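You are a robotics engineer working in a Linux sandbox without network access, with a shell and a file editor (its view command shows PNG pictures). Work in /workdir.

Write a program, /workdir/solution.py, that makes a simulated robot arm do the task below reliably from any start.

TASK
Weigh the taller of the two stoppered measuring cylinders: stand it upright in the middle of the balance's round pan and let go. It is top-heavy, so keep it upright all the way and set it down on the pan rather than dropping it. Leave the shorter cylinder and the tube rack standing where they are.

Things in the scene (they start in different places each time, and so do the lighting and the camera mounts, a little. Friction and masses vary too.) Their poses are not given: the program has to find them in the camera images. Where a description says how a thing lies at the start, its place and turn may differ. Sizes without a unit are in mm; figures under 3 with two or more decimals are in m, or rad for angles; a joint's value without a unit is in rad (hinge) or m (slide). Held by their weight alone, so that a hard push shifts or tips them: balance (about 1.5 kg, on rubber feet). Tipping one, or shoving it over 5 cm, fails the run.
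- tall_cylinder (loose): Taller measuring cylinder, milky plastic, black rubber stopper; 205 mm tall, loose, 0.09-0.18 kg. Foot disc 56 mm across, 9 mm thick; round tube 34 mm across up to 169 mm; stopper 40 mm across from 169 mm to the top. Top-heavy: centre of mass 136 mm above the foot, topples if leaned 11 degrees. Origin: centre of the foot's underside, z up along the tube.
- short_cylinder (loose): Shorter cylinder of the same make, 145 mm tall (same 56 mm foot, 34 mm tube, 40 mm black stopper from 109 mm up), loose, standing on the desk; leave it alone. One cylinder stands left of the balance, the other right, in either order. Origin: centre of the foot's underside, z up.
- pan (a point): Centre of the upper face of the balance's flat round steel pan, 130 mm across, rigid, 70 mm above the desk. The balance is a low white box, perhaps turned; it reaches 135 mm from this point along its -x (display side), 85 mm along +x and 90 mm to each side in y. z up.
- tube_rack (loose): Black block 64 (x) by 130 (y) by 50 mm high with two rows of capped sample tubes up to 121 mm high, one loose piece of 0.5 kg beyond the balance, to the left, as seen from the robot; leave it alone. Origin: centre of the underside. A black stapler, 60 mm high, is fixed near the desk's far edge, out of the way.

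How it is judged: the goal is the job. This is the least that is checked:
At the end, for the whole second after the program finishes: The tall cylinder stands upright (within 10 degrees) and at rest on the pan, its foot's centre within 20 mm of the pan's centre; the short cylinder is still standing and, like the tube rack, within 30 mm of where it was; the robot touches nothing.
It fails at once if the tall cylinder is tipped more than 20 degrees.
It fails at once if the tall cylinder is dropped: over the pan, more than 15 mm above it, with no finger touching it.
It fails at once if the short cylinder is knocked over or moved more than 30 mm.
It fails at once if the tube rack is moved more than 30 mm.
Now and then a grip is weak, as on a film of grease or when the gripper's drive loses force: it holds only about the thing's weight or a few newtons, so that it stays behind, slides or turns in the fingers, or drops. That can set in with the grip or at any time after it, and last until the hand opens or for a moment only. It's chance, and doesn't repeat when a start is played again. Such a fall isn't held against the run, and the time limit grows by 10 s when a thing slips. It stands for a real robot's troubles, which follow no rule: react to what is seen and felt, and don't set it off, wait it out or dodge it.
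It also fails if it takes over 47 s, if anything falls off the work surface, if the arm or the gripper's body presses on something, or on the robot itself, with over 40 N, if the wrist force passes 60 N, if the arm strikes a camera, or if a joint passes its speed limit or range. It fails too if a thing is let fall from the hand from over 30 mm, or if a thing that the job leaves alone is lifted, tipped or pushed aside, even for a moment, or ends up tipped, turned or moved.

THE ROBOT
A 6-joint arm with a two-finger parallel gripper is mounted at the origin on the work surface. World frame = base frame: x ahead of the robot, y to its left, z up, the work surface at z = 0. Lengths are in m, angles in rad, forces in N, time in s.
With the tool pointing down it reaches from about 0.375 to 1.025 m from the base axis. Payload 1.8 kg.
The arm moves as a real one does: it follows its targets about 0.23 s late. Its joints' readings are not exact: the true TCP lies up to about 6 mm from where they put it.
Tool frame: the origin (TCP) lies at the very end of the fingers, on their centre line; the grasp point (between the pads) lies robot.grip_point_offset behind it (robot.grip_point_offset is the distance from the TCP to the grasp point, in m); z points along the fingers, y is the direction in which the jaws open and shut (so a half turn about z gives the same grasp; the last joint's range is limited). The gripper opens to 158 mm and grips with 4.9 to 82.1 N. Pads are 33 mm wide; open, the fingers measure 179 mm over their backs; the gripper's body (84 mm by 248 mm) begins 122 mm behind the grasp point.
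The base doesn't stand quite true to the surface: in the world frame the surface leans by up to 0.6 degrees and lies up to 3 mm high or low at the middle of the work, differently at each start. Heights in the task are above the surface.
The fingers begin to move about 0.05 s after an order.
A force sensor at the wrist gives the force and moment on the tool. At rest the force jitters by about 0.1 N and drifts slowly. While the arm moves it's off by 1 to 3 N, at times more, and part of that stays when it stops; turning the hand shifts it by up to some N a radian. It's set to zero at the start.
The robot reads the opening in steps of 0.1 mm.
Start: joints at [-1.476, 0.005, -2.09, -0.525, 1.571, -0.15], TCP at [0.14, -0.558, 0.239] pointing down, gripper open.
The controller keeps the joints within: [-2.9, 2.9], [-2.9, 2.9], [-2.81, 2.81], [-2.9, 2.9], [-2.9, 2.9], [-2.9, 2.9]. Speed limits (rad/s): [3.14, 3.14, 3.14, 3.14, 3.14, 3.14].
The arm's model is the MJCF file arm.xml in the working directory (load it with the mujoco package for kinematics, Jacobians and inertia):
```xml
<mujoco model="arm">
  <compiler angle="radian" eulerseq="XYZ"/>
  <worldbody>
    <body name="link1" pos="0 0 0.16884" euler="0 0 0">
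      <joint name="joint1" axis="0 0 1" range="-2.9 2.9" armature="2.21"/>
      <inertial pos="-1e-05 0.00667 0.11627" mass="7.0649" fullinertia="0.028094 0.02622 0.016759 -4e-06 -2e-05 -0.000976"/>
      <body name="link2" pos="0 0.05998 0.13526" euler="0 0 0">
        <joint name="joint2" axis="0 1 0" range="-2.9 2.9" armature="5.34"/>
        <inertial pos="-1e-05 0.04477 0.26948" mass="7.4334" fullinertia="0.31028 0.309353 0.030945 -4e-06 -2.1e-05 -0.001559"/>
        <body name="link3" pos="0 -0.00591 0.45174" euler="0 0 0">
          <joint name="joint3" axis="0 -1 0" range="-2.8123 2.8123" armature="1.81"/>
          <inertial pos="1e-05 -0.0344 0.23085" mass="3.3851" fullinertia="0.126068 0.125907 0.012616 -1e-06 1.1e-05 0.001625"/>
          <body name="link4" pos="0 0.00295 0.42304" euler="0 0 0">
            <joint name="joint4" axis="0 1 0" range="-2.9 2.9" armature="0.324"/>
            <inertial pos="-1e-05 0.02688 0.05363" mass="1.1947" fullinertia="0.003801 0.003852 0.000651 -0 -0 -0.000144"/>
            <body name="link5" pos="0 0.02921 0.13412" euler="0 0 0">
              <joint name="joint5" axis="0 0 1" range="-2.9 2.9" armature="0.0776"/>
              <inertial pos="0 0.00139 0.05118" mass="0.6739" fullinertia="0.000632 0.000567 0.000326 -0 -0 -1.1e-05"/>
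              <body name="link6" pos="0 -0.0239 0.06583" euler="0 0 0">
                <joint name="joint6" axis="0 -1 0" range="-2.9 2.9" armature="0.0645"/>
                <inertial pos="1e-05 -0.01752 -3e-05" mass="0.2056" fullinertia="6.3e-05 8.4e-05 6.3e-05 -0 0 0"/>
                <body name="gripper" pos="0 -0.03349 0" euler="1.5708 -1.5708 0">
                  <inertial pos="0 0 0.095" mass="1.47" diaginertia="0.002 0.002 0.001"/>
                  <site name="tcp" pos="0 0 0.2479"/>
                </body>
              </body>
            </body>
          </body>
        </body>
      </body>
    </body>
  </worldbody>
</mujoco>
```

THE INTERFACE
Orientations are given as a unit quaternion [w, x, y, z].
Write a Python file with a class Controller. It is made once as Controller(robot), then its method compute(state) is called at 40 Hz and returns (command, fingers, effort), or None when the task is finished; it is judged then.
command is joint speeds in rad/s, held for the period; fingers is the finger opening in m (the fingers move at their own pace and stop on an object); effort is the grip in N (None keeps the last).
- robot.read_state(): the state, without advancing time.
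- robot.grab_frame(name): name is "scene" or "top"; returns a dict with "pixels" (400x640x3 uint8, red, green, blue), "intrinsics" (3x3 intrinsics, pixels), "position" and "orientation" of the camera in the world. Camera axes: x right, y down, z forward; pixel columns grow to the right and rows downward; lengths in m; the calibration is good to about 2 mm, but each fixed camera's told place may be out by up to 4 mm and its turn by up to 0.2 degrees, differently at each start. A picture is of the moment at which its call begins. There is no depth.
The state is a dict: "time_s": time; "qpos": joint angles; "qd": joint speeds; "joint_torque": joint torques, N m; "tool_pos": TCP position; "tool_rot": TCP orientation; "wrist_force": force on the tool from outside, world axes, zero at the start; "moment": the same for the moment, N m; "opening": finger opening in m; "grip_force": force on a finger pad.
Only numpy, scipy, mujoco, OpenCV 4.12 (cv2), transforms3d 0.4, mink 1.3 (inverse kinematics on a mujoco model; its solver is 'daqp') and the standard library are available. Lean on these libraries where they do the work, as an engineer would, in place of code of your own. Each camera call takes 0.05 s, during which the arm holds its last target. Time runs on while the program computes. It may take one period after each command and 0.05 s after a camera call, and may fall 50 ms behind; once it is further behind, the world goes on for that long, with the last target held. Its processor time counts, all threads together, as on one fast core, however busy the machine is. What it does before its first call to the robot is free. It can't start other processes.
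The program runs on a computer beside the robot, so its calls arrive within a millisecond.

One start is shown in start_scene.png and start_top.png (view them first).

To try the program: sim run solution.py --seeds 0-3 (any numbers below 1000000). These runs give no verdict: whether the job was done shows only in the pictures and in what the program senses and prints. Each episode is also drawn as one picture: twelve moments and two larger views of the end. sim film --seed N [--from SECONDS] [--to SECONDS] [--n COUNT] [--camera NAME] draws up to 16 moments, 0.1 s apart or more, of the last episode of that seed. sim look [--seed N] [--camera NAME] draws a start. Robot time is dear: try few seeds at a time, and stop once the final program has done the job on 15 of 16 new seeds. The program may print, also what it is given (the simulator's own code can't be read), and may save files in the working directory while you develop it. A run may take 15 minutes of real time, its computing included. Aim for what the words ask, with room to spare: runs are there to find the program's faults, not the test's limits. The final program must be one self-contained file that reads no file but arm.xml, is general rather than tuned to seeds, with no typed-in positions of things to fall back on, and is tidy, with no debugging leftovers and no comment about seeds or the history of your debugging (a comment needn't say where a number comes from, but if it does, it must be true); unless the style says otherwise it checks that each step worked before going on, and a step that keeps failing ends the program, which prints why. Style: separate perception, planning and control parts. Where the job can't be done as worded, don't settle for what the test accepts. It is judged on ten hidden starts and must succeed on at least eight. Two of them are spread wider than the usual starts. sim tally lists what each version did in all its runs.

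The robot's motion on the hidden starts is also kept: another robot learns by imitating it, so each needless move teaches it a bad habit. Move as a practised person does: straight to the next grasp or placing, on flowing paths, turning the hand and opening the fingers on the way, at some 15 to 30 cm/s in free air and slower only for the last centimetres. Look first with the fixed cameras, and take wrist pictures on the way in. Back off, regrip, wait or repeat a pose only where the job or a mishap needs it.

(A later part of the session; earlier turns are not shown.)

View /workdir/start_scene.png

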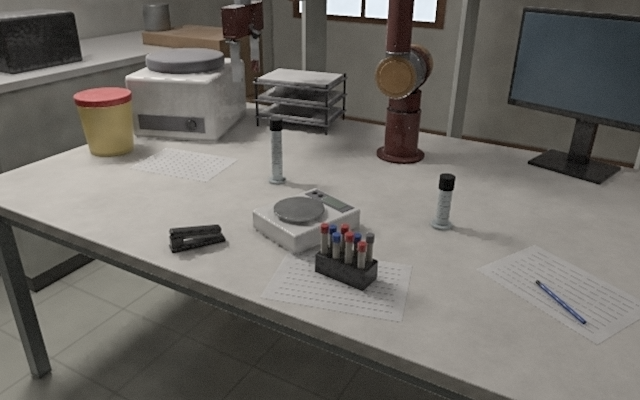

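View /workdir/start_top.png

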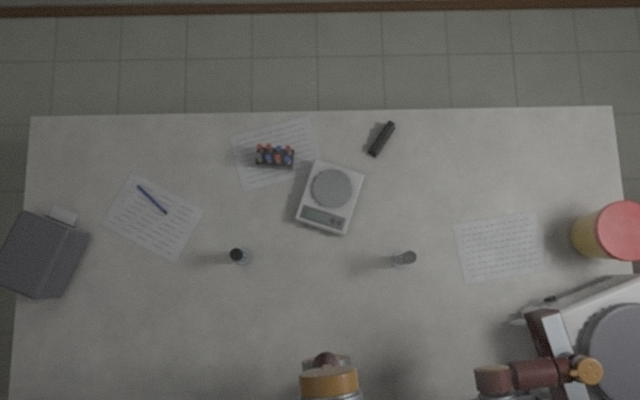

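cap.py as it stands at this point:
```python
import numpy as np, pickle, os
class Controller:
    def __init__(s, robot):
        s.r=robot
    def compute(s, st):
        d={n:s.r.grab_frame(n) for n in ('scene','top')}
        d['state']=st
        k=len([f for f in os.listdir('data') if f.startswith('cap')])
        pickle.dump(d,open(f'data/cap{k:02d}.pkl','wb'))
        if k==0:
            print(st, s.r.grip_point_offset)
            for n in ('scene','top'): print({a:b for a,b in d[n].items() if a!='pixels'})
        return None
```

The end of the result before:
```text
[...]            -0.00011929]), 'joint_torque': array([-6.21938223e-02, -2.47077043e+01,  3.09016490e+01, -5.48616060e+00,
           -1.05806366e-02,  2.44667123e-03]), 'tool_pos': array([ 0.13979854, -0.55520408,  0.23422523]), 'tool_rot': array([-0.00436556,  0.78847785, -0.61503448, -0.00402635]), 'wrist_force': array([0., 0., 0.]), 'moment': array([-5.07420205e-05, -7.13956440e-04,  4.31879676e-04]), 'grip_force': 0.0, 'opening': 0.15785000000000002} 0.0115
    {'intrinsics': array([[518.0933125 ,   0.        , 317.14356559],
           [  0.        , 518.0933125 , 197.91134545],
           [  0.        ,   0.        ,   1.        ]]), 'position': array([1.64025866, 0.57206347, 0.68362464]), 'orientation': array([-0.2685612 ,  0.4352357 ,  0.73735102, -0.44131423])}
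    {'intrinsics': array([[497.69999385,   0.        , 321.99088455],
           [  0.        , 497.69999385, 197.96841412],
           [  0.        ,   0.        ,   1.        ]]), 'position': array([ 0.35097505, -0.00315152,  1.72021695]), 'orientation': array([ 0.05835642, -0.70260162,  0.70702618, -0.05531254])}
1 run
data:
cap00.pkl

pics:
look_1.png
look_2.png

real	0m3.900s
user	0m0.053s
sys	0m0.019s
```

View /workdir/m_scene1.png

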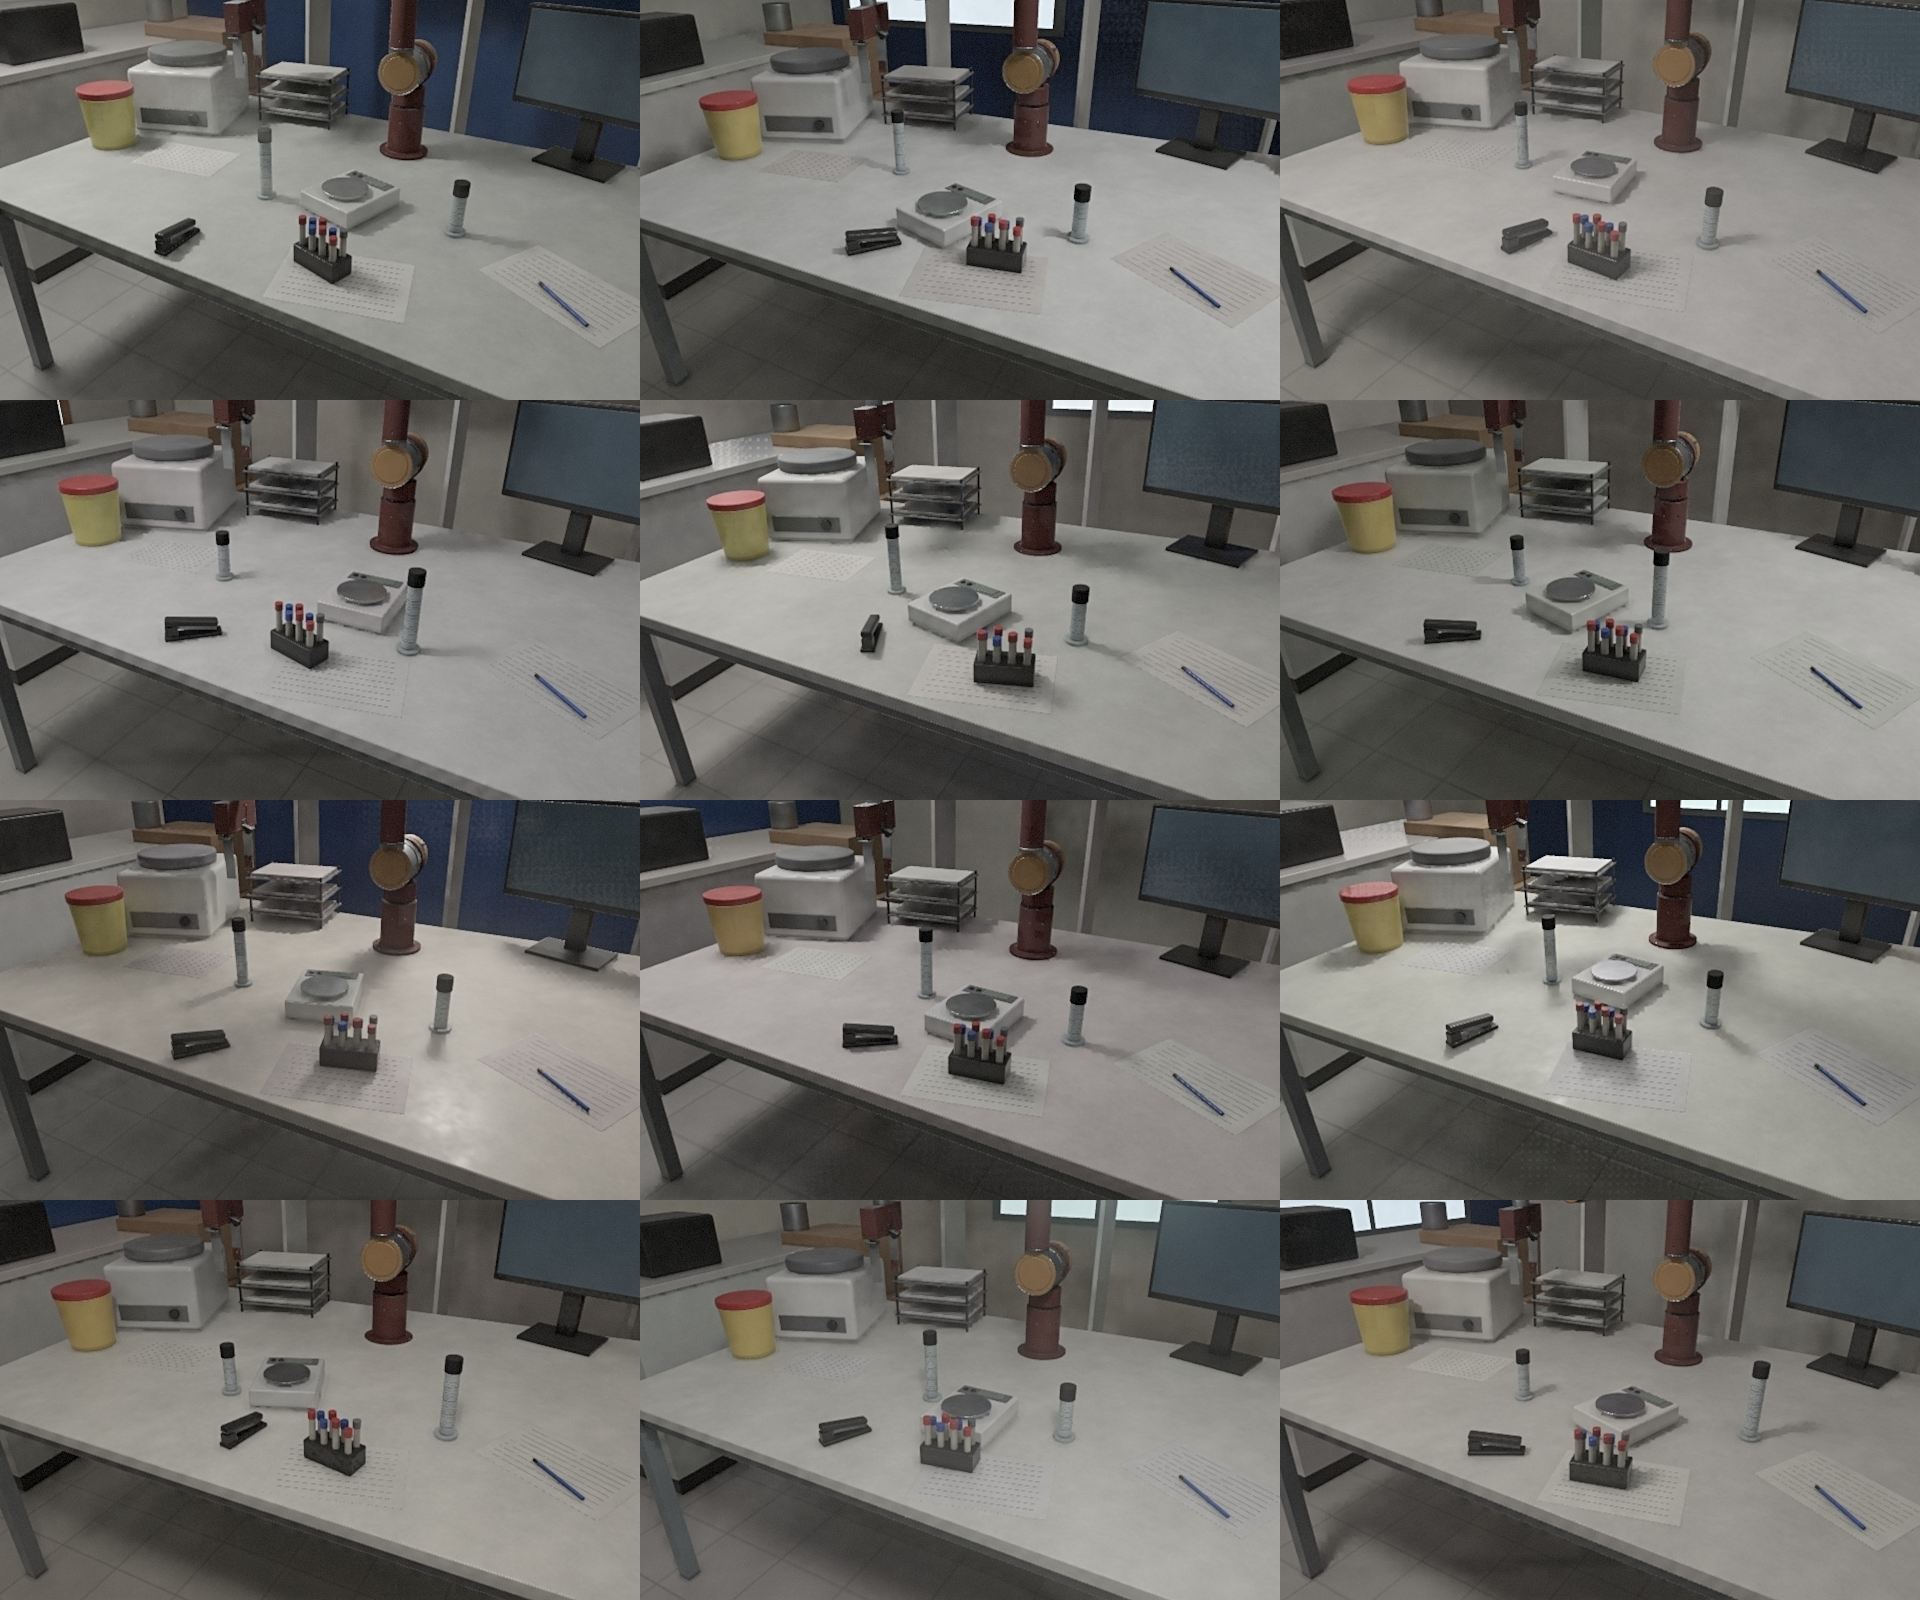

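```bash
cd /workdir; for s in 1 4 5 6 8 9 11 12 13 20 22; do sim run cap.py --seeds $s-$s | head -1; done; ls data; python -c "
import cv2,numpy as np,pickle,glob
T=[];S=[]
for f in sorted(glob.glob('data/cap*.pkl')):
    d=pickle.load(open(f,'rb'))
    print(d['top']['position'].round(3),d['scene']['position'].round(3),d['top']['intrinsics'][0,0].round(1),d['scene']['intrinsics'][0,0].round(1),d['state']['tool_pos'].round(3))
    T.append(cv2.resize(d['top']['pixels'][130:310,200:440,::-1],None,fx=2.6,fy=2.6,interpolation=cv2.INTER_CUBIC))
    S.append(cv2.resize(d['scene']['pixels'][90:270,210:490,::-1],None,fx=2.3,fy=2.3,interpolation=cv2.INTER_CUBIC))
for n,ims in (('t',T),('s',S)): cv2.imwrite(f'z{n}.png',np.vstack([np.hstack(ims[i*3:i*3+3]) for i in range(4)]))
im=cv2.imread('looks/scene_16.png');cv2.imwrite('g.png',cv2.resize(im[0:110,180:300],None,fx=7,fy=7,interpolation=cv2.INTER_CUBIC))
"
```

```text
seed 1: ran (1.4 s)
seed 4: ran (1.4 s)
seed 5: ran (1.4 s)
seed 6: ran (1.4 s)
seed 8: ran (1.4 s)
seed 9: ran (1.4 s)
seed 11: ran (1.4 s)
seed 12: ran (1.4 s)
seed 13: ran (1.4 s)
seed 20: ran (1.4 s)
seed 22: ran (1.4 s)
cap00.pkl
cap01.pkl
cap02.pkl
cap03.pkl
cap04.pkl
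cap05.pkl
cap06.pkl
cap07.pkl
cap08.pkl
cap09.pkl
cap10.pkl
cap11.pkl
[ 0.351 -0.003  1.72 ] [1.64  0.572 0.684] 497.7 518.1 [ 0.14  -0.555  0.234]
[0.35  0.017 1.742] [1.647 0.554 0.633] 497.7 518.1 [ 0.139 -0.551  0.23 ]
[0.347 0.007 1.749] [1.66  0.591 0.661] 497.7 518.1 [ 0.14  -0.556  0.237]
[0.345 0.014 1.731] [1.646 0.557 0.668] 497.7 518.1 [ 0.14  -0.556  0.237]
[ 3.850e-01 -1.000e-03  1.737e+00] [1.646 0.567 0.667] 497.7 518.1 [ 0.14  -0.556  0.237]
[0.373 0.028 1.735] [1.675 0.574 0.636] 497.7 518.1 [ 0.14  -0.555  0.234]
[0.355 0.021 1.745] [1.653 0.584 0.642] 497.7 518.1 [ 0.139 -0.551  0.232]
[0.336 0.015 1.746] [1.633 0.594 0.664] 497.7 518.1 [ 0.139 -0.551  0.232]
[0.344 0.032 1.733] [1.643 0.583 0.681] 497.7 518.1 [ 0.14  -0.555  0.234]
[0.379 0.009 1.747] [1.669 0.574 0.664] 497.7 518.1 [ 0.139 -0.551  0.23 ]
[0.357 0.045 1.743] [1.649 0.564 0.683] 497.7 518.1 [ 0.14  -0.556  0.237]
[0.347 0.01  1.716] [1.656 0.592 0.666] 497.7 518.1 [ 0.14  -0.556  0.237]
```

View /workdir/zt.png

View /workdir/zs.png

View /workdir/g.png

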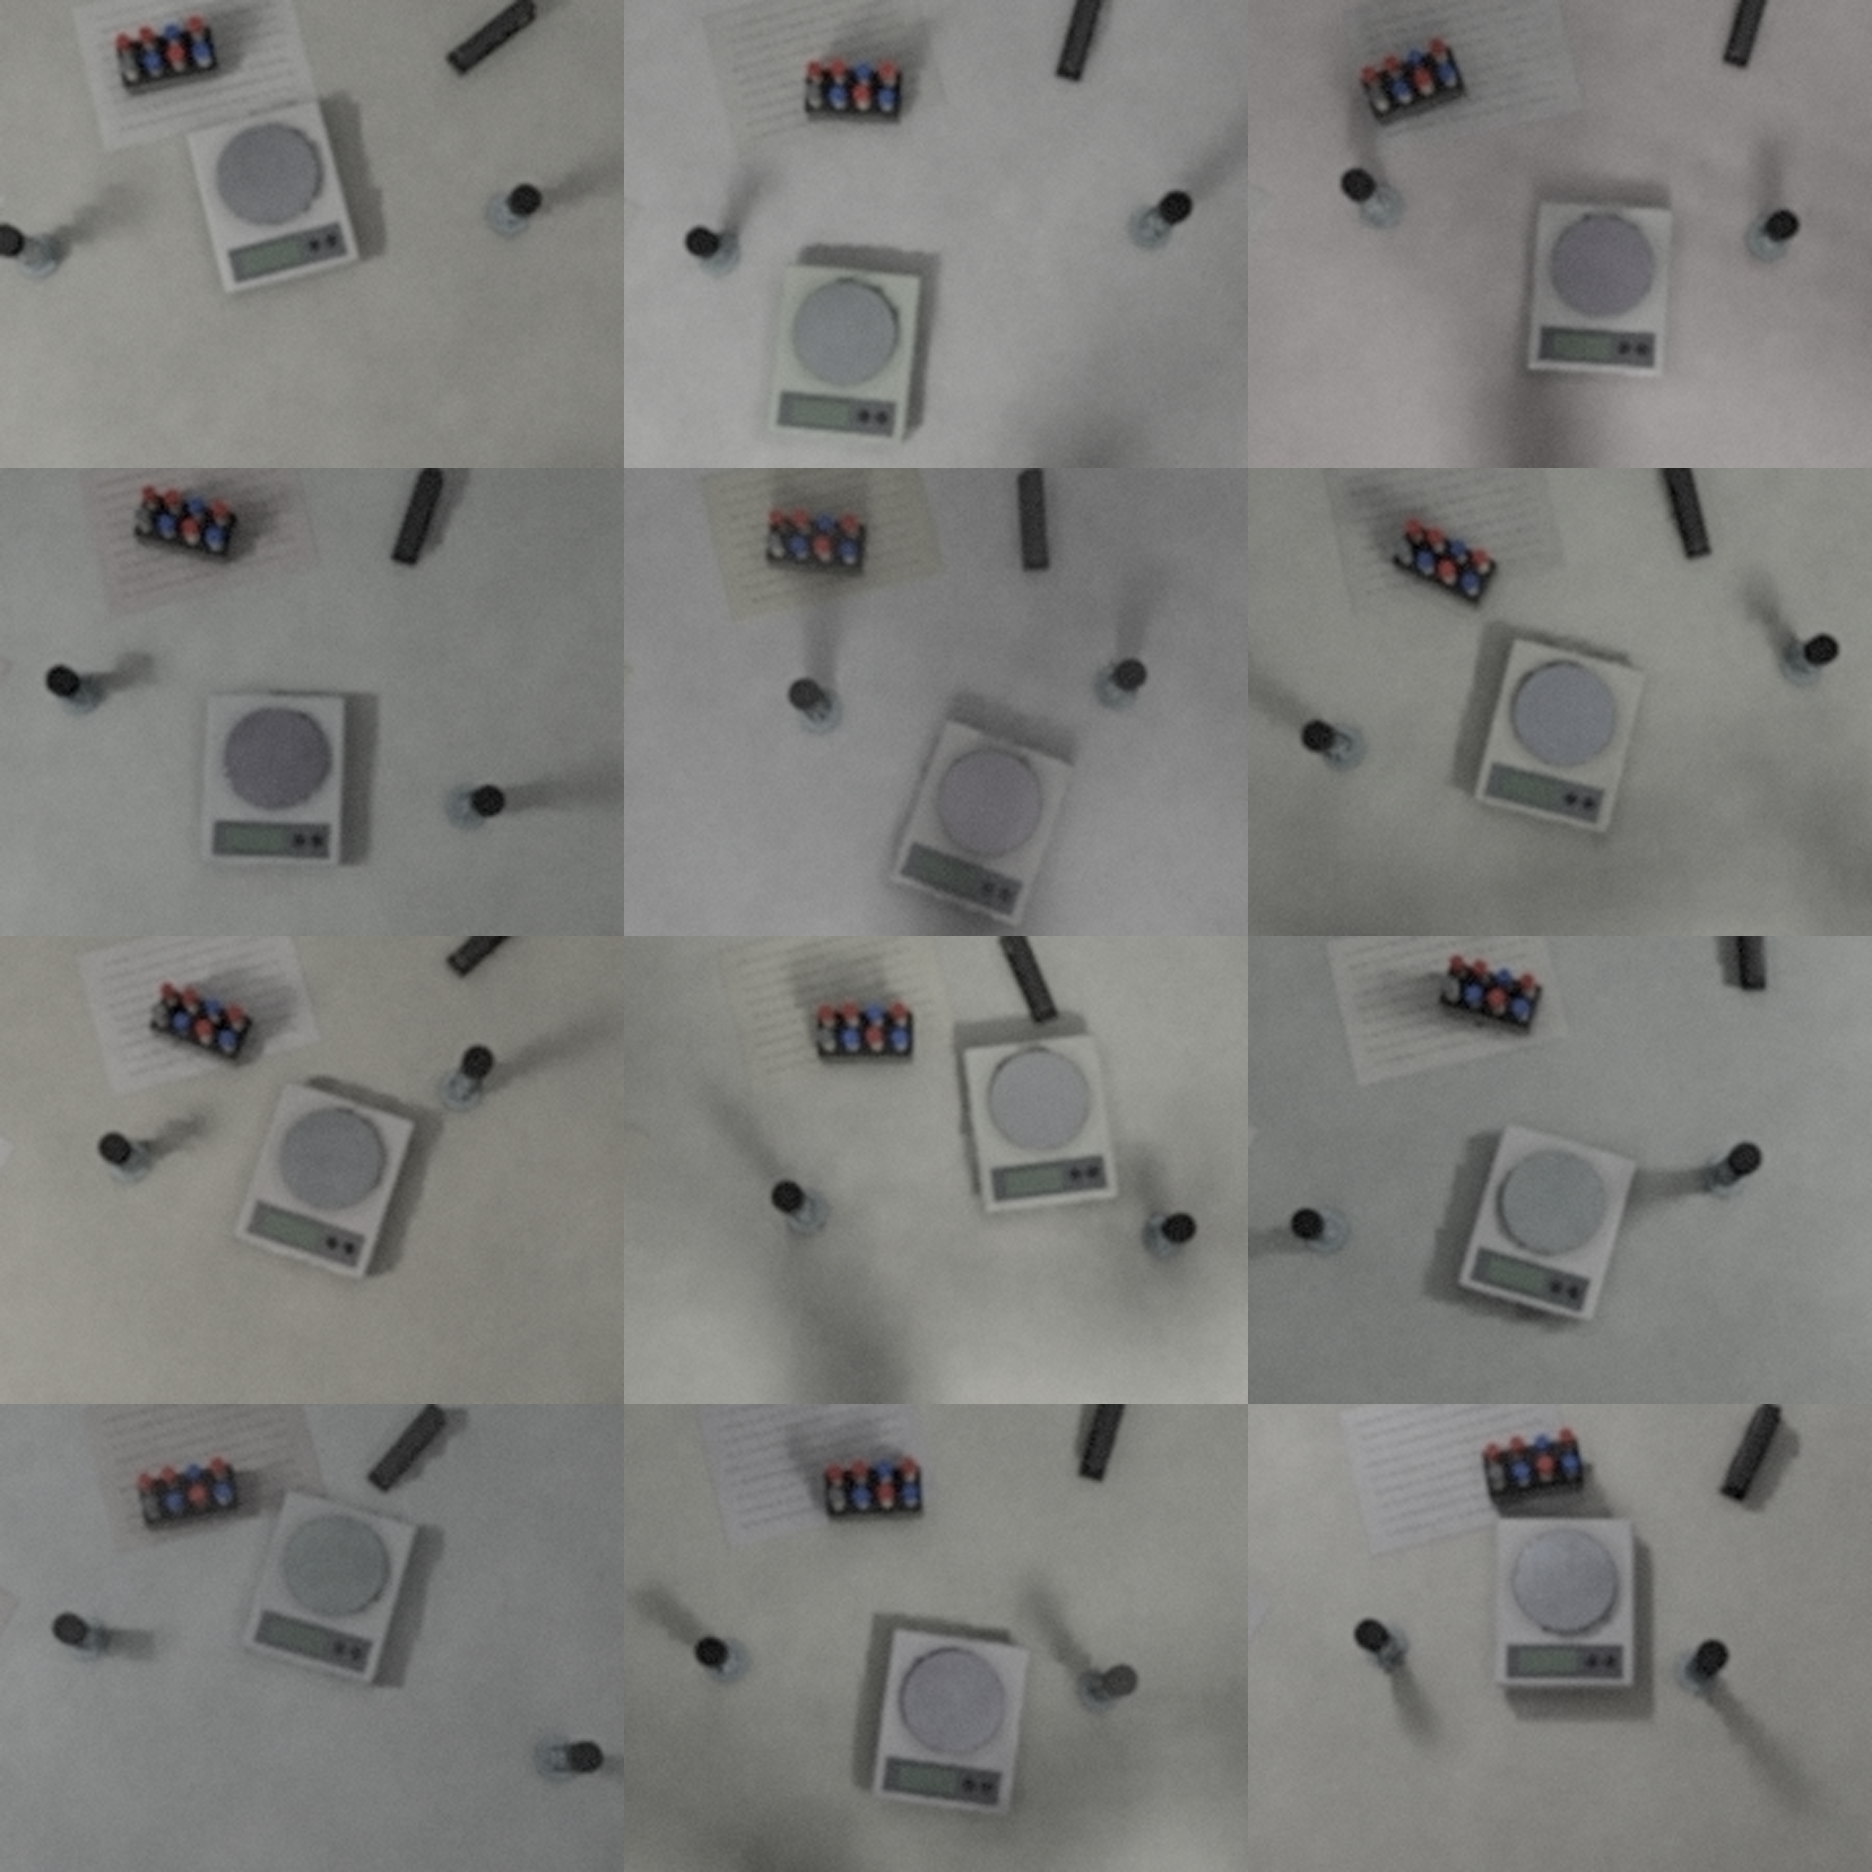

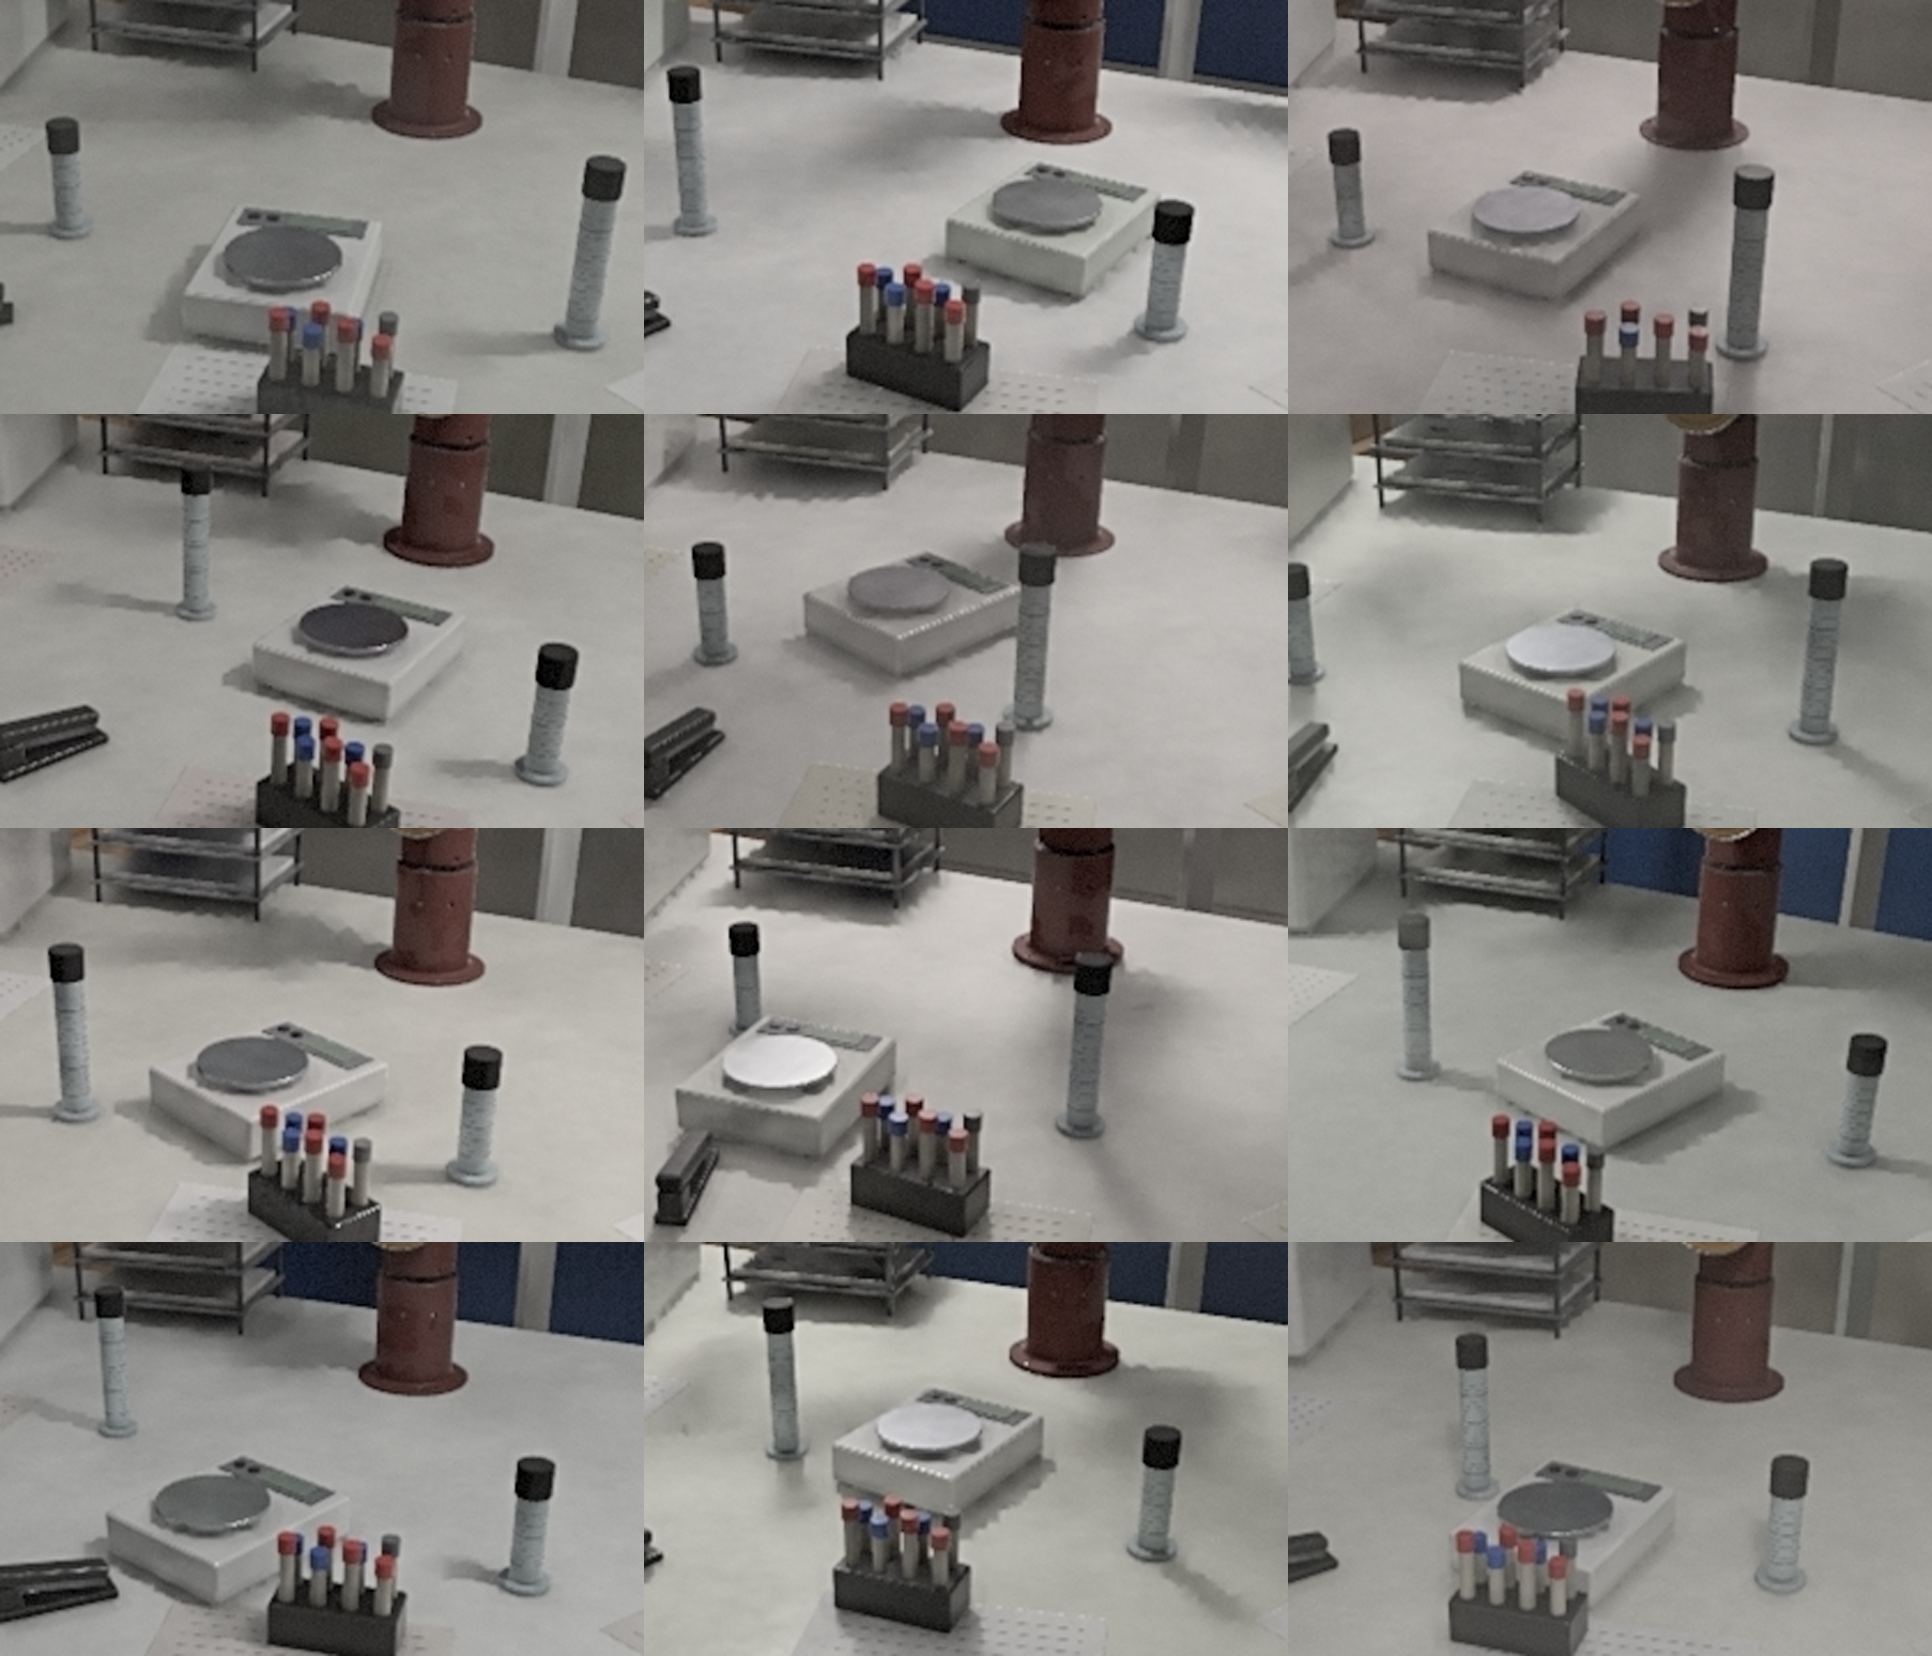

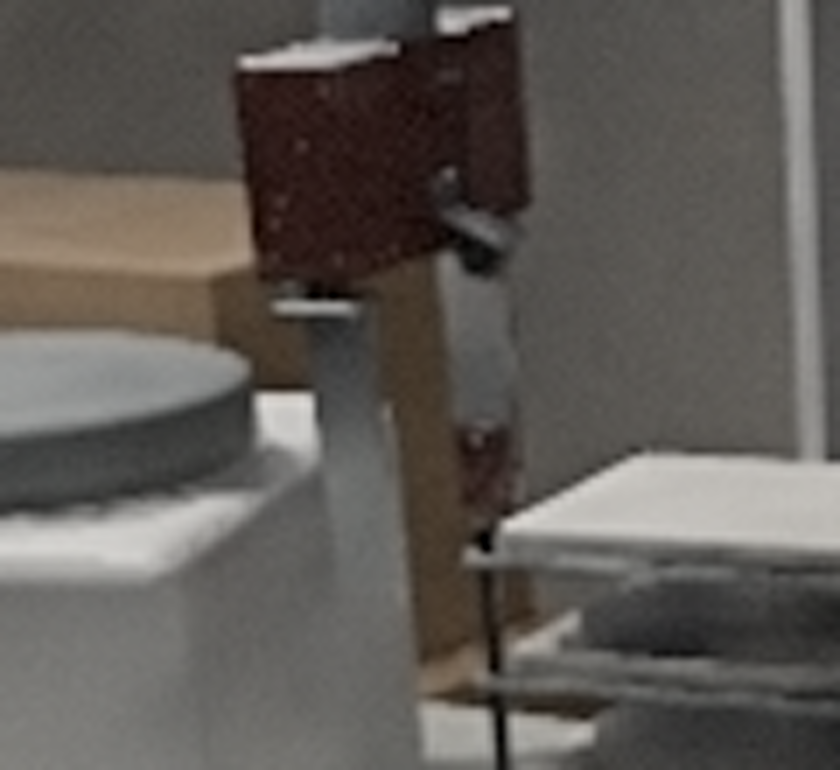

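```bash
cd /workdir; cat > perc.py <<'E'
import cv2
import numpy as np
from scipy.optimize import least_squares
from transforms3d.quaternions import quat2mat

cv2.setNumThreads(1)
UP = np.array([0.0, 0.0, 1.0])
TALL, SHORT = 0.205, 0.145
STOPPER_R, STOPPER_H = 0.020, 0.036
TUBE_R = 0.017
FOOT_R, FOOT_H = 0.028, 0.009
PAN_R, PAN_Z = 0.065, 0.070
RACK_Z = 0.121
REACH = (0.30, 1.025)


class View:
    def __init__(self, frame):
        self.rgb = frame["pixels"]
        self.K = np.asarray(frame["intrinsics"], float)
        self.pos = np.asarray(frame["position"], float)
        self.R = quat2mat(frame["orientation"])
        self.smooth = cv2.GaussianBlur(self.rgb.astype(np.float32), (0, 0), 0.7)
        self.shade = np.log(cv2.cvtColor(self.smooth, cv2.COLOR_RGB2GRAY) + 10.0)

    def project(self, points):
        p = (np.asarray(points) - self.pos) @ self.R @ self.K.T
        return p[..., :2] / p[..., 2:]

    def on_plane(self, pixels, z):
        pixels = np.asarray(pixels, float)
        rays = np.concatenate([pixels, np.ones_like(pixels[..., :1])], -1) @ np.linalg.inv(self.K).T @ self.R.T
        return self.pos + rays * (z - self.pos[2]) / rays[..., 2:]

    def scale(self, point):
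        return self.K[0, 0] / ((point - self.pos) @ self.R[:, 2])


def sample(image, pixels):
    grid = pixels.reshape(-1, pixels.shape[-2], 2).astype(np.float32)
    out = cv2.remap(image, grid, None, cv2.INTER_LINEAR, borderMode=cv2.BORDER_REPLICATE)
    return out.reshape(pixels.shape[:-1] + image.shape[2:])


def circle(centre, radius, n=48):
    a = np.linspace(0, 2 * np.pi, n, endpoint=False)
    return centre + radius * np.stack([np.cos(a), np.sin(a), 0 * a], 1)


def outline(view, points, n=48):
    hull = cv2.convexHull(view.project(points).astype(np.float32))[:, 0].astype(float)
    hull = np.vstack([hull, hull[:1]])
    arc = np.r_[0, np.cumsum(np.linalg.norm(np.diff(hull, axis=0), axis=1))]
    at = np.linspace(0, arc[-1], n, endpoint=False)
    px = np.stack([np.interp(at, arc, hull[:, k]) for k in (0, 1)], 1)
    tangent = np.roll(px, -1, 0) - np.roll(px, 1, 0)
    normal = tangent[:, ::-1] * [1, -1] / np.linalg.norm(tangent, axis=1, keepdims=True)
    return px, normal * np.sign(np.sum(normal * (px - px.mean(0))))


def best_shift(score, reach):
    shift = np.zeros(2)
    for span, step in ((reach, 1.0), (1.0, 0.2)):
        ticks = np.arange(-span, span + step / 2, step)
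        shifts = shift + np.stack(np.meshgrid(ticks, ticks), -1).reshape(-1, 2)
        scores = score(shifts[:, None])
        shift = shifts[scores.argmax()]
    return shift, float(scores.max())


def match_stopper(view, top, reach):
    px, normal = outline(view, np.vstack([circle(top, STOPPER_R), circle(top - STOPPER_H * UP, STOPPER_R)]))
    def score(shifts):
        inside, outside = (sample(view.smooth[..., 1], px + shifts + d * normal) for d in (-1.0, 1.0))
        return np.tanh((outside - inside) / (outside + inside + 20) * 4).mean(1)
    shift, quality = best_shift(score, reach)
    return view.project(top) + shift, quality


def match_pan(view, centre, reach):
    px, normal = outline(view, circle(centre, PAN_R), 64)
    def score(shifts):
        inside, outside = (sample(view.smooth, px + shifts + d * normal) for d in (-1.0, 1.0))
        return np.tanh(np.linalg.norm(outside - inside, axis=-1) / 30).mean(1)
    shift, quality = best_shift(score, reach)
    return view.project(centre) + shift, quality


def fuse(sightings, guess):
    def residual(p):
        return np.concatenate([(v.project(p) - px) / v.scale(p) for v, px in sightings] + [[1.5*(p[2] - guess[2])]])
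    fit = least_squares(residual, guess, method="lm")
    return fit.x, fit.fun


def in_reach(p):
    r = np.hypot(p[..., 0], p[..., 1])
    return (r > REACH[0]) & (r < REACH[1]) & (p[..., 0] > 0.2)


def dark_discs(view, count=8):
    radius = STOPPER_R * view.scale(view.on_plane(view.K[:2, 2], TALL))
    inner = cv2.blur(view.shade, (7, 7))
    pad = int(radius * 1.7) + 1
    padded = cv2.copyMakeBorder(cv2.blur(view.shade, (3, 3)), pad, pad, pad, pad, cv2.BORDER_REPLICATE)
    h, w = inner.shape
    ring = np.full_like(inner, np.inf)
    for dx, dy, _ in np.rint(circle(0, radius * 1.6, 16)).astype(int) + pad:
        ring = np.minimum(ring, padded[dy:dy + h, dx:dx + w])
    contrast = ring - inner
    rows, cols = np.nonzero((contrast > 0.03) & (contrast == cv2.dilate(contrast, np.ones((13, 13)))))
    px = np.stack([cols, rows], 1)[np.argsort(-contrast[rows, cols])]
    px = px[in_reach(view.on_plane(px, TALL))][:count]
    return px, contrast[px[:,1],px[:,0]]


def find_pan(top, scene):
    cell = 0.004
    xs, ys = np.arange(0.2, REACH[1] + 0.1, cell), np.arange(-0.7, 0.7, cell)
    grid = np.stack([*np.meshgrid(xs, ys), np.full((len(ys), len(xs)), PAN_Z)], -1)
    n = int(PAN_R / cell) + 3
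    u, v = np.meshgrid(*[np.arange(-n, n + 1.0)] * 2)
    ring = np.exp(-(np.hypot(u, v) - PAN_R / cell) ** 2)
    ring /= ring.sum()
    turn = 2 * np.arctan2(v, u)
    votes = []
    for view in (top, scene):
        flat = sample(view.smooth, view.project(grid))
        gx, gy = (cv2.Sobel(flat, -1, *d, scale=1 / 8) for d in ((1, 0), (0, 1)))
        xx, yy, xy = (gx * gx).sum(-1), (gy * gy).sum(-1), (gx * gy).sum(-1)
        norm = xx + yy + 12.0
        votes.append(cv2.filter2D((xx - yy) / norm, -1, ring * np.cos(turn)) + cv2.filter2D(2 * xy / norm, -1, ring * np.sin(turn)))
    total = (votes[0] + cv2.dilate(votes[1], np.ones((11, 11)))) * in_reach(grid)
    i=np.unravel_index(total.argmax(), total.shape)
    t2=total.copy(); t2[np.linalg.norm(grid-grid[i],axis=-1)<0.04]=0
    return grid[i], total[i], votes[0][i], t2.max()
E
cat > tp.py <<'E'
from perc import *
import pickle,glob,time
np.set_printoptions(precision=4,suppress=True,linewidth=200)
for f in sorted(glob.glob('data/cap*.pkl')):
    d=pickle.load(open(f,'rb')); t0=time.time()
    T,S=View(d['top']),View(d['scene'])
    g,*q=find_pan(T,S)
    a,qa=match_pan(T,g,3); b,qb=match_pan(S,T.on_plane(a,PAN_Z),6)
    p,r=fuse([(T,a),(S,b)],g)
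    print(f,'pan',p,np.array(q),round(qa,2),round(qb,2),(r*1e3).round(1))
    for px,c in zip(*dark_discs(T)):
        o=[]
        for h in (TALL,SHORT):
            g=T.on_plane(px,h-0.018)+0.018*UP
            a,qa=match_stopper(T,g,2); b,qb=match_stopper(S,T.on_plane(a,h),6)
            p,r=fuse([(T,a),(S,b)],g)
            o.append((qa+qb,h,qa,qb,p,r))
        o.sort(key=lambda x:-x[0]); _,h,qa,qb,p,r=o[0]
        print('    ',round(c,2),h,round(qa,2),round(qb,2),'other',round(o[1][3],2),p,(r*1e3).round(1))
    print(round(time.time()-t0,3))
E
python tp.py
```

```text
data/cap00.pkl pan [0.6203 0.0701 0.0721] [1.3966 0.7777 0.8707] 0.68 0.71 [1.2 2.  0.  4.9 3.1]
     1.02 0.145 0.73 0.73 other 0.01 [ 0.5762 -0.252   0.147 ] [-0.5  2.5 -1.6  4.5  3. ]
     0.75 0.205 0.76 0.75 other 0.18 [0.5227 0.3738 0.2085] [ 0.3  3.1 -1.3  8.   5.3]
     0.44 0.145 0.19 0.09 other 0.05 [ 0.2934 -0.6978  0.1382] [ -3.6  -3.4  -1.1 -17.3 -10.2]
     0.26 0.205 0.43 0.06 other 0.01 [ 0.5187 -0.0103  0.2097] [ 4.3  2.   2.7 11.   7.1]
     0.11 0.205 0.23 0.08 other 0.04 [ 0.2541 -0.6495  0.2114] [12.1 -5.3 12.6 18.   9.6]
     0.09 0.145 0.21 0.01 other 0.01 [0.5307 0.3323 0.1409] [ 1.  -4.6  3.2 -9.5 -6.1]
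     0.06 0.145 0.14 0.01 other 0.01 [0.6652 0.5864 0.1437] [-2.  -1.2 -1.2 -2.6 -1.9]
     0.05 0.205 0.21 0.0 other 0.0 [0.5487 0.8122 0.2085] [5.9 3.6 3.6 6.3 5.2]
0.305
data/cap01.pkl pan [0.4194 0.1446 0.0686] [1.3257 0.7219 0.9024] 0.56 0.73 [ 5.5 -3.5  6.6 -3.4 -2.1]
     1.12 0.205 0.74 0.83 other 0.2 [ 0.5597 -0.2662  0.2036] [ 3.1 -3.4  4.3 -2.5 -2.1]
     0.83 0.145 0.75 0.87 other 0.0 [0.5342 0.3162 0.144 ] [ 3.9 -2.   4.5 -2.4 -1.4]
     0.36 0.205 0.19 0.12 other 0.07 [ 0.2715 -0.6536  0.2106] [ 3.5  0.8  2.5 14.   8.5]
     0.24 0.145 0.39 0.29 other 0.26 [0.3135 0.1036 0.1425] [-0.1 -2.1  1.  -6.  -3.8]
     0.14 0.205 0.56 0.03 other -0.0 [0.6958 0.0832 0.2071] [2.7 0.6 2.  4.7 3.1]
     0.12 0.205 0.42 0.01 other -0.01 [ 0.2204 -0.6003  0.2116] [10.  -3.7 10.2 17.6  9.9]
     0.08 0.145 0.16 0.0 other -0.0 [0.5593 0.8746 0.1467] [5.6 2.2 4.1 2.4 2.5]
     0.04 0.145 0.58 0.19 other 0.2 [ 0.7531 -0.1446  0.1436] [-7.5  3.6 -8.2 -4.5 -2. ]
0.273
data/cap02.pkl pan [ 0.5061 -0.0273  0.0719] [1.409  0.6816 0.9716] 0.52 0.89 [ 0.6  1.8 -0.2  4.6  2.9]
     1.06 0.145 0.76 0.8 other 0.01 [ 0.5528 -0.2529  0.1461] [1.4 0.1 1.3 2.7 1.6]
     0.92 0.205 0.74 0.66 other 0.26 [0.5882 0.2744 0.2063] [-0.3  1.2 -0.8  2.9  1.9]
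     0.56 0.145 0.23 0.14 other 0.02 [ 0.2772 -0.6939  0.1385] [-11.9   3.9 -12.2 -18.8  -9.7]
     0.2 0.205 0.47 0.2 other 0.01 [ 0.3961 -0.0763  0.2093] [ 9.3 -1.4  9.  10.4  6.5]
     0.14 0.205 0.4 0.0 other 0.0 [0.3927 0.037  0.2107] [-7.3  7.3 -9.7 12.8  8.5]
     0.06 0.145 0.15 0.01 other 0.0 [0.5539 0.8745 0.1432] [ 5.9 -1.2  6.  -5.8 -2.6]
     0.05 0.145 0.14 0.07 other 0.02 [0.3484 0.0575 0.1451] [ -9.4   3.7 -10.1   0.1   0.2]
     0.03 0.205 0.16 -0.0 other 0.0 [0.5398 0.7926 0.2014] [ 6.2 -2.9  6.9 -9.9 -5.4]
0.281
data/cap03.pkl pan [0.4637 0.0608 0.0704] [1.6377 0.8583 0.866 ] 0.76 0.89 [0.5 0.3 0.3 1.  0.6]
     1.02 0.205 0.73 0.58 other 0.1 [ 0.4025 -0.1932  0.2052] [ 2.6 -1.4  2.9  0.9  0.3]
     0.76 0.145 0.79 0.88 other 0.01 [0.5583 0.3248 0.1458] [1.2 0.5 0.8 1.9 1.3]
     0.46 0.205 0.2 0.09 other 0.05 [ 0.2798 -0.6636  0.2117] [-3.   7.4 -6.7 14.4 10. ]
     0.28 0.145 0.43 0.15 other 0.05 [0.351  0.0273 0.1495] [ -7.3   7.  -10.1   9.9   6.8]
     0.12 0.145 0.51 0.45 other 0.25 [0.7643 0.1945 0.1409] [ 4.4 -7.   7.4 -8.7 -6.2]
     0.07 0.205 0.36 0.0 other 0.0 [0.5536 0.8284 0.2054] [ 5.7  0.8  4.9 -0.5  0.5]
     0.07 0.205 0.55 0.04 other 0.01 [ 0.7841 -0.1217  0.2011] [ -9.    1.8  -8.3 -10.6  -5.9]
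     0.05 0.145 0.58 0.06 other 0.07 [ 0.7188 -0.1049  0.1488] [-4.7  7.3 -7.8  7.3  5.7]
0.273
data/cap04.pkl pan [ 0.4264 -0.0587  0.0707] [1.2114 0.4967 0.8361] 0.34 0.79 [1.4 0.1 1.2 1.9 1.1]
     0.65 0.145 0.65 0.88 other -0.01 [ 0.5814 -0.2348  0.145 ] [ 0.4 -0.3  0.5  0.  -0. ]
     0.58 0.205 0.58 0.45 other 0.22 [0.5478 0.1641 0.2019] [-1.3 -2.4 -0.1 -7.  -4.6]
     0.37 0.145 0.22 0.13 other 0.11 [ 0.2858 -0.6896  0.1385] [ -8.9   1.2  -8.2 -18.   -9.7]
     0.08 0.145 0.16 0.0 other -0.0 [0.553  0.8777 0.1449] [ 5.5  0.4  4.9 -1.8 -0.2]
     0.08 0.205 0.32 0.1 other 0.0 [ 0.3112 -0.0684  0.2109] [ 0.8  4.  -1.2 13.8  8.8]
     0.04 0.145 0.1 0.12 other 0.06 [ 0.3548 -0.8741  0.1378] [  1.2  -7.9   4.8 -16.9 -10.8]
     0.04 0.145 0.1 0.32 other 0.01 [ 0.3957 -0.836   0.1383] [ -3.2  -3.4  -1.1 -17.1 -10. ]
     0.04 0.145 0.21 0.13 other 0.07 [0.7622 0.147  0.1411] [-2.8 -3.5 -0.9 -8.9 -5.9]
0.271
data/cap05.pkl pan [ 0.5252 -0.0035  0.0691] [1.5213 0.7238 1.1225] 0.54 0.91 [-1.1 -0.4 -0.8 -2.1 -1.3]
     0.97 0.205 0.68 0.75 other 0.15 [0.483  0.2933 0.204 ] [-1.1 -0.5 -0.9 -2.1 -1.4]
     0.87 0.145 0.77 0.79 other 0.07 [ 0.612  -0.3218  0.1446] [-0.7  0.  -0.6 -1.2 -0.7]
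     0.44 0.145 0.23 0.09 other 0.05 [ 0.283  -0.6906  0.1386] [-12.8   4.3 -13.2 -19.   -9.6]
     0.21 0.205 0.41 0.18 other 0.0 [ 0.416  -0.0332  0.2062] [ 9.3 -3.3  9.8  3.1  1.8]
     0.11 0.145 0.34 0.21 other 0.14 [0.7366 0.1973 0.1429] [-7.7  0.5 -7.3 -4.9 -3.2]
     0.09 0.145 0.16 0.09 other 0.07 [ 0.3511 -0.8759  0.1378] [ -0.9  -5.3   1.4 -17.6 -10.8]
     0.08 0.205 0.11 0.25 other 0.04 [ 0.5212 -0.7744  0.2072] [ 5.8 -3.9  6.8  7.3  3.4]
     0.06 0.205 0.11 0.28 other 0.09 [ 0.5464 -0.8784  0.2021] [ 3.1 -5.7  5.1 -5.4 -4.4]
0.209
data/cap06.pkl pan [ 0.5649 -0.0018  0.0692] [1.4339 0.7265 0.9084] 0.56 0.83 [-0.2 -0.8  0.2 -2.  -1.3]
     0.78 0.205 0.69 0.79 other 0.1 [ 0.6639 -0.1839  0.2048] [-1.9  1.2 -2.2 -0.8 -0.3]
     0.69 0.145 0.76 0.84 other 0.0 [0.5776 0.2685 0.1449] [-1.1  0.3 -1.1 -0.2 -0.2]
     0.41 0.145 0.22 0.07 other 0.08 [ 0.2943 -0.7016  0.1379] [ -1.4  -5.    1.5 -17.3 -10.6]
     0.24 0.205 0.42 0.08 other 0.05 [ 0.4415 -0.0072  0.2033] [-9.2  3.1 -9.5 -4.7 -2.6]
     0.13 0.205 0.45 0.31 other 0.26 [0.7233 0.1166 0.2008] [-4.9 -1.7 -3.4 -9.5 -6.2]
     0.08 0.145 0.45 0.0 other 0.01 [ 0.8523 -0.2349  0.1483] [ 5.2 -0.6  4.7  8.4  4.9]
     0.07 0.145 0.29 0.0 other 0.0 [0.573  0.866  0.1438] [ 5.9 -0.8  5.8 -4.3 -1.8]
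     0.05 0.205 0.17 0.22 other 0.08 [0.9206 0.1693 0.2039] [ 2.4 -2.6  3.4 -2.  -1.6]
0.185
data/cap07.pkl pan [ 0.6326 -0.1075  0.0691] [1.5591 0.6931 1.0446] 0.51 0.93 [-1.5 -0.3 -1.1 -2.4 -1.4]
     0.99 0.205 0.73 0.5 other 0.17 [0.4936 0.21   0.2051] [ 0.7 -0.2  0.7  0.3  0.2]
     0.86 0.145 0.74 0.91 other 0.34 [ 0.4594 -0.2717  0.1441] [ 1.3 -1.7  1.9 -1.8 -1.3]
     0.48 0.145 0.22 0.11 other 0.09 [ 0.2809 -0.6907  0.1385] [ -9.2   1.9  -8.7 -18.2  -9.8]
     0.29 0.205 0.48 0.01 other 0.01 [ 0.5282 -0.1565  0.1995] [  3.8  -7.6   6.9 -12.   -8.2]
     0.17 0.205 0.22 0.11 other 0.07 [ 0.2321 -0.6397  0.2104] [11.5 -5.9 12.7 15.3  8.1]
     0.08 0.145 0.38 0.01 other -0.03 [ 0.5226 -0.0581  0.1398] [  0.9  -6.    3.7 -11.9  -7.8]
     0.07 0.145 0.15 0.33 other 0.02 [ 0.3865 -0.8385  0.1382] [ -3.3  -3.2  -1.2 -17.3 -10.2]
     0.06 0.145 0.2 0.0 other 0.0 [0.5462 0.8437 0.1429] [ 6.1 -1.9  6.4 -6.4 -3.2]
0.204
data/cap08.pkl pan [0.5051 0.0225 0.0685] [1.3401 0.7243 0.8657] 0.55 0.72 [-1.8 -0.9 -1.1 -3.8 -2.3]
     1.1 0.145 0.74 0.81 other 0.03 [0.4684 0.3264 0.1437] [ 0.5 -1.5  1.2 -3.1 -2. ]
     0.54 0.205 0.76 0.49 other 0.21 [ 0.5444 -0.2061  0.2047] [ 0.5 -0.6  0.8 -0.7 -0.5]
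     0.43 0.205 0.2 0.09 other 0.05 [ 0.2833 -0.6637  0.2123] [-0.9  6.1 -3.8 16.6 10.9]
     0.29 0.205 0.48 0.07 other 0.0 [0.386  0.0077 0.2045] [-2.5  0.6 -2.5 -1.5 -0.8]
     0.08 0.145 0.08 0.46 other 0.02 [ 0.422  -0.7992  0.1409] [ -5.1   0.7  -4.5 -11.6  -6.2]
     0.07 0.145 0.48 0.02 other 0.02 [ 0.7979 -0.236   0.1469] [ 7.9 -3.9  8.5  6.2  2.8]
     0.06 0.145 0.2 0.31 other 0.04 [0.3518 0.0724 0.1468] [-6.2  4.  -7.4  3.9  2.7]
     0.05 0.205 0.19 0.01 other 0.01 [ 0.5132 -0.0874  0.2   ] [  2.8  -6.2   5.5 -11.   -7.5]
0.192
data/cap09.pkl pan [ 0.6371 -0.0048  0.07  ] [1.2348 0.5921 0.8724] 0.41 0.78 [ 2.  -1.1  2.3  0.1 -0. ]
     0.62 0.205 0.65 0.62 other 0.14 [ 0.3823 -0.3003  0.2055] [-0.6  0.8 -0.9  1.2  0.8]
     0.48 0.145 0.7 0.85 other 0.01 [0.5481 0.3267 0.1454] [-0.6  0.5 -0.8  0.9  0.6]
     0.37 0.145 0.2 0.08 other 0.09 [ 0.2932 -0.6986  0.1381] [ -4.   -2.8  -2.3 -17.6 -10.3]
     0.2 0.205 0.41 0.04 other 0.01 [ 0.5059 -0.0253  0.2103] [-0.5  4.6 -2.5 12.1  8. ]
     0.06 0.205 0.08 0.17 other 0.1 [ 0.3509 -0.4223  0.2027] [-6.7  2.8 -7.2 -6.7 -3.5]
     0.03 0.205 0.03 0.01 other 0.01 [0.5591 0.6544 0.2042] [-6.8 -0.5 -6.  -0.5 -1.3]
0.157
data/cap10.pkl pan [ 0.4521 -0.0196  0.0702] [1.4783 0.6611 1.1649] 0.49 0.93 [-3.8  1.9 -4.2  0.3  0.3]
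     1.13 0.145 0.74 0.84 other 0.11 [0.5073 0.2853 0.1441] [-1.2 -0.6 -0.9 -2.1 -1.4]
     0.3 0.205 0.47 0.05 other -0.0 [ 0.3467 -0.0577  0.2038] [ 8.8 -5.1 10.1 -2.5 -1.8]
     0.26 0.205 0.51 0.62 other 0.29 [ 0.4682 -0.214   0.202 ] [-2.2 -1.4 -1.5 -7.2 -4.5]
     0.21 0.145 0.16 0.12 other 0.01 [ 0.2875 -0.7088  0.1382] [ -4.3  -2.9  -2.7 -17.5 -10.1]
     0.19 0.205 0.35 0.1 other 0.03 [ 0.2224 -0.6263  0.2113] [11.8 -4.4 12.6 17.3  9.5]
     0.1 0.145 0.56 0.25 other 0.05 [0.7241 0.0366 0.1484] [4.7 1.5 3.7 8.  5.1]
     0.06 0.145 0.35 0.25 other 0.02 [0.3507 0.0585 0.1465] [ -8.8   4.7 -10.    3.4   2.3]
     0.05 0.205 0.54 0.05 other 0.02 [ 0.7398 -0.1844  0.2024] [-7.5  2.3 -7.8 -7.2 -3.9]
0.192
data/cap11.pkl pan [0.6163 0.0268 0.0708] [1.2023 0.5887 0.8634] 0.5 0.71 [-4.8  3.4 -5.8  1.4  1.2]
     0.73 0.205 0.76 0.73 other 0.08 [ 0.5005 -0.1453  0.2049] [-1.2  0.6 -1.4 -0.4 -0.2]
     0.72 0.145 0.78 0.75 other 0.04 [0.5398 0.2673 0.1446] [-2.9  0.6 -2.8 -0.7 -0.6]
     0.47 0.145 0.23 0.09 other 0.03 [ 0.2881 -0.7007  0.1381] [ -4.2  -2.7  -2.4 -17.8 -10.4]
     0.25 0.145 0.55 0.01 other 0.02 [ 0.7299 -0.2009  0.1495] [ 6.6  0.1  5.7 11.3  6.8]
     0.25 0.145 0.44 0.01 other 0.01 [ 0.5052 -0.0209  0.1448] [ 0.2 -0.2  0.3 -0.3 -0.2]
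     0.05 0.145 0.42 0.06 other 0.03 [0.7423 0.0117 0.1493] [ 7.2  0.5  6.1 10.2  6.4]
     0.04 0.145 0.37 0.01 other 0.01 [0.5043 0.0776 0.1476] [ 0.8  2.1 -0.3  6.   3.9]
0.182
```

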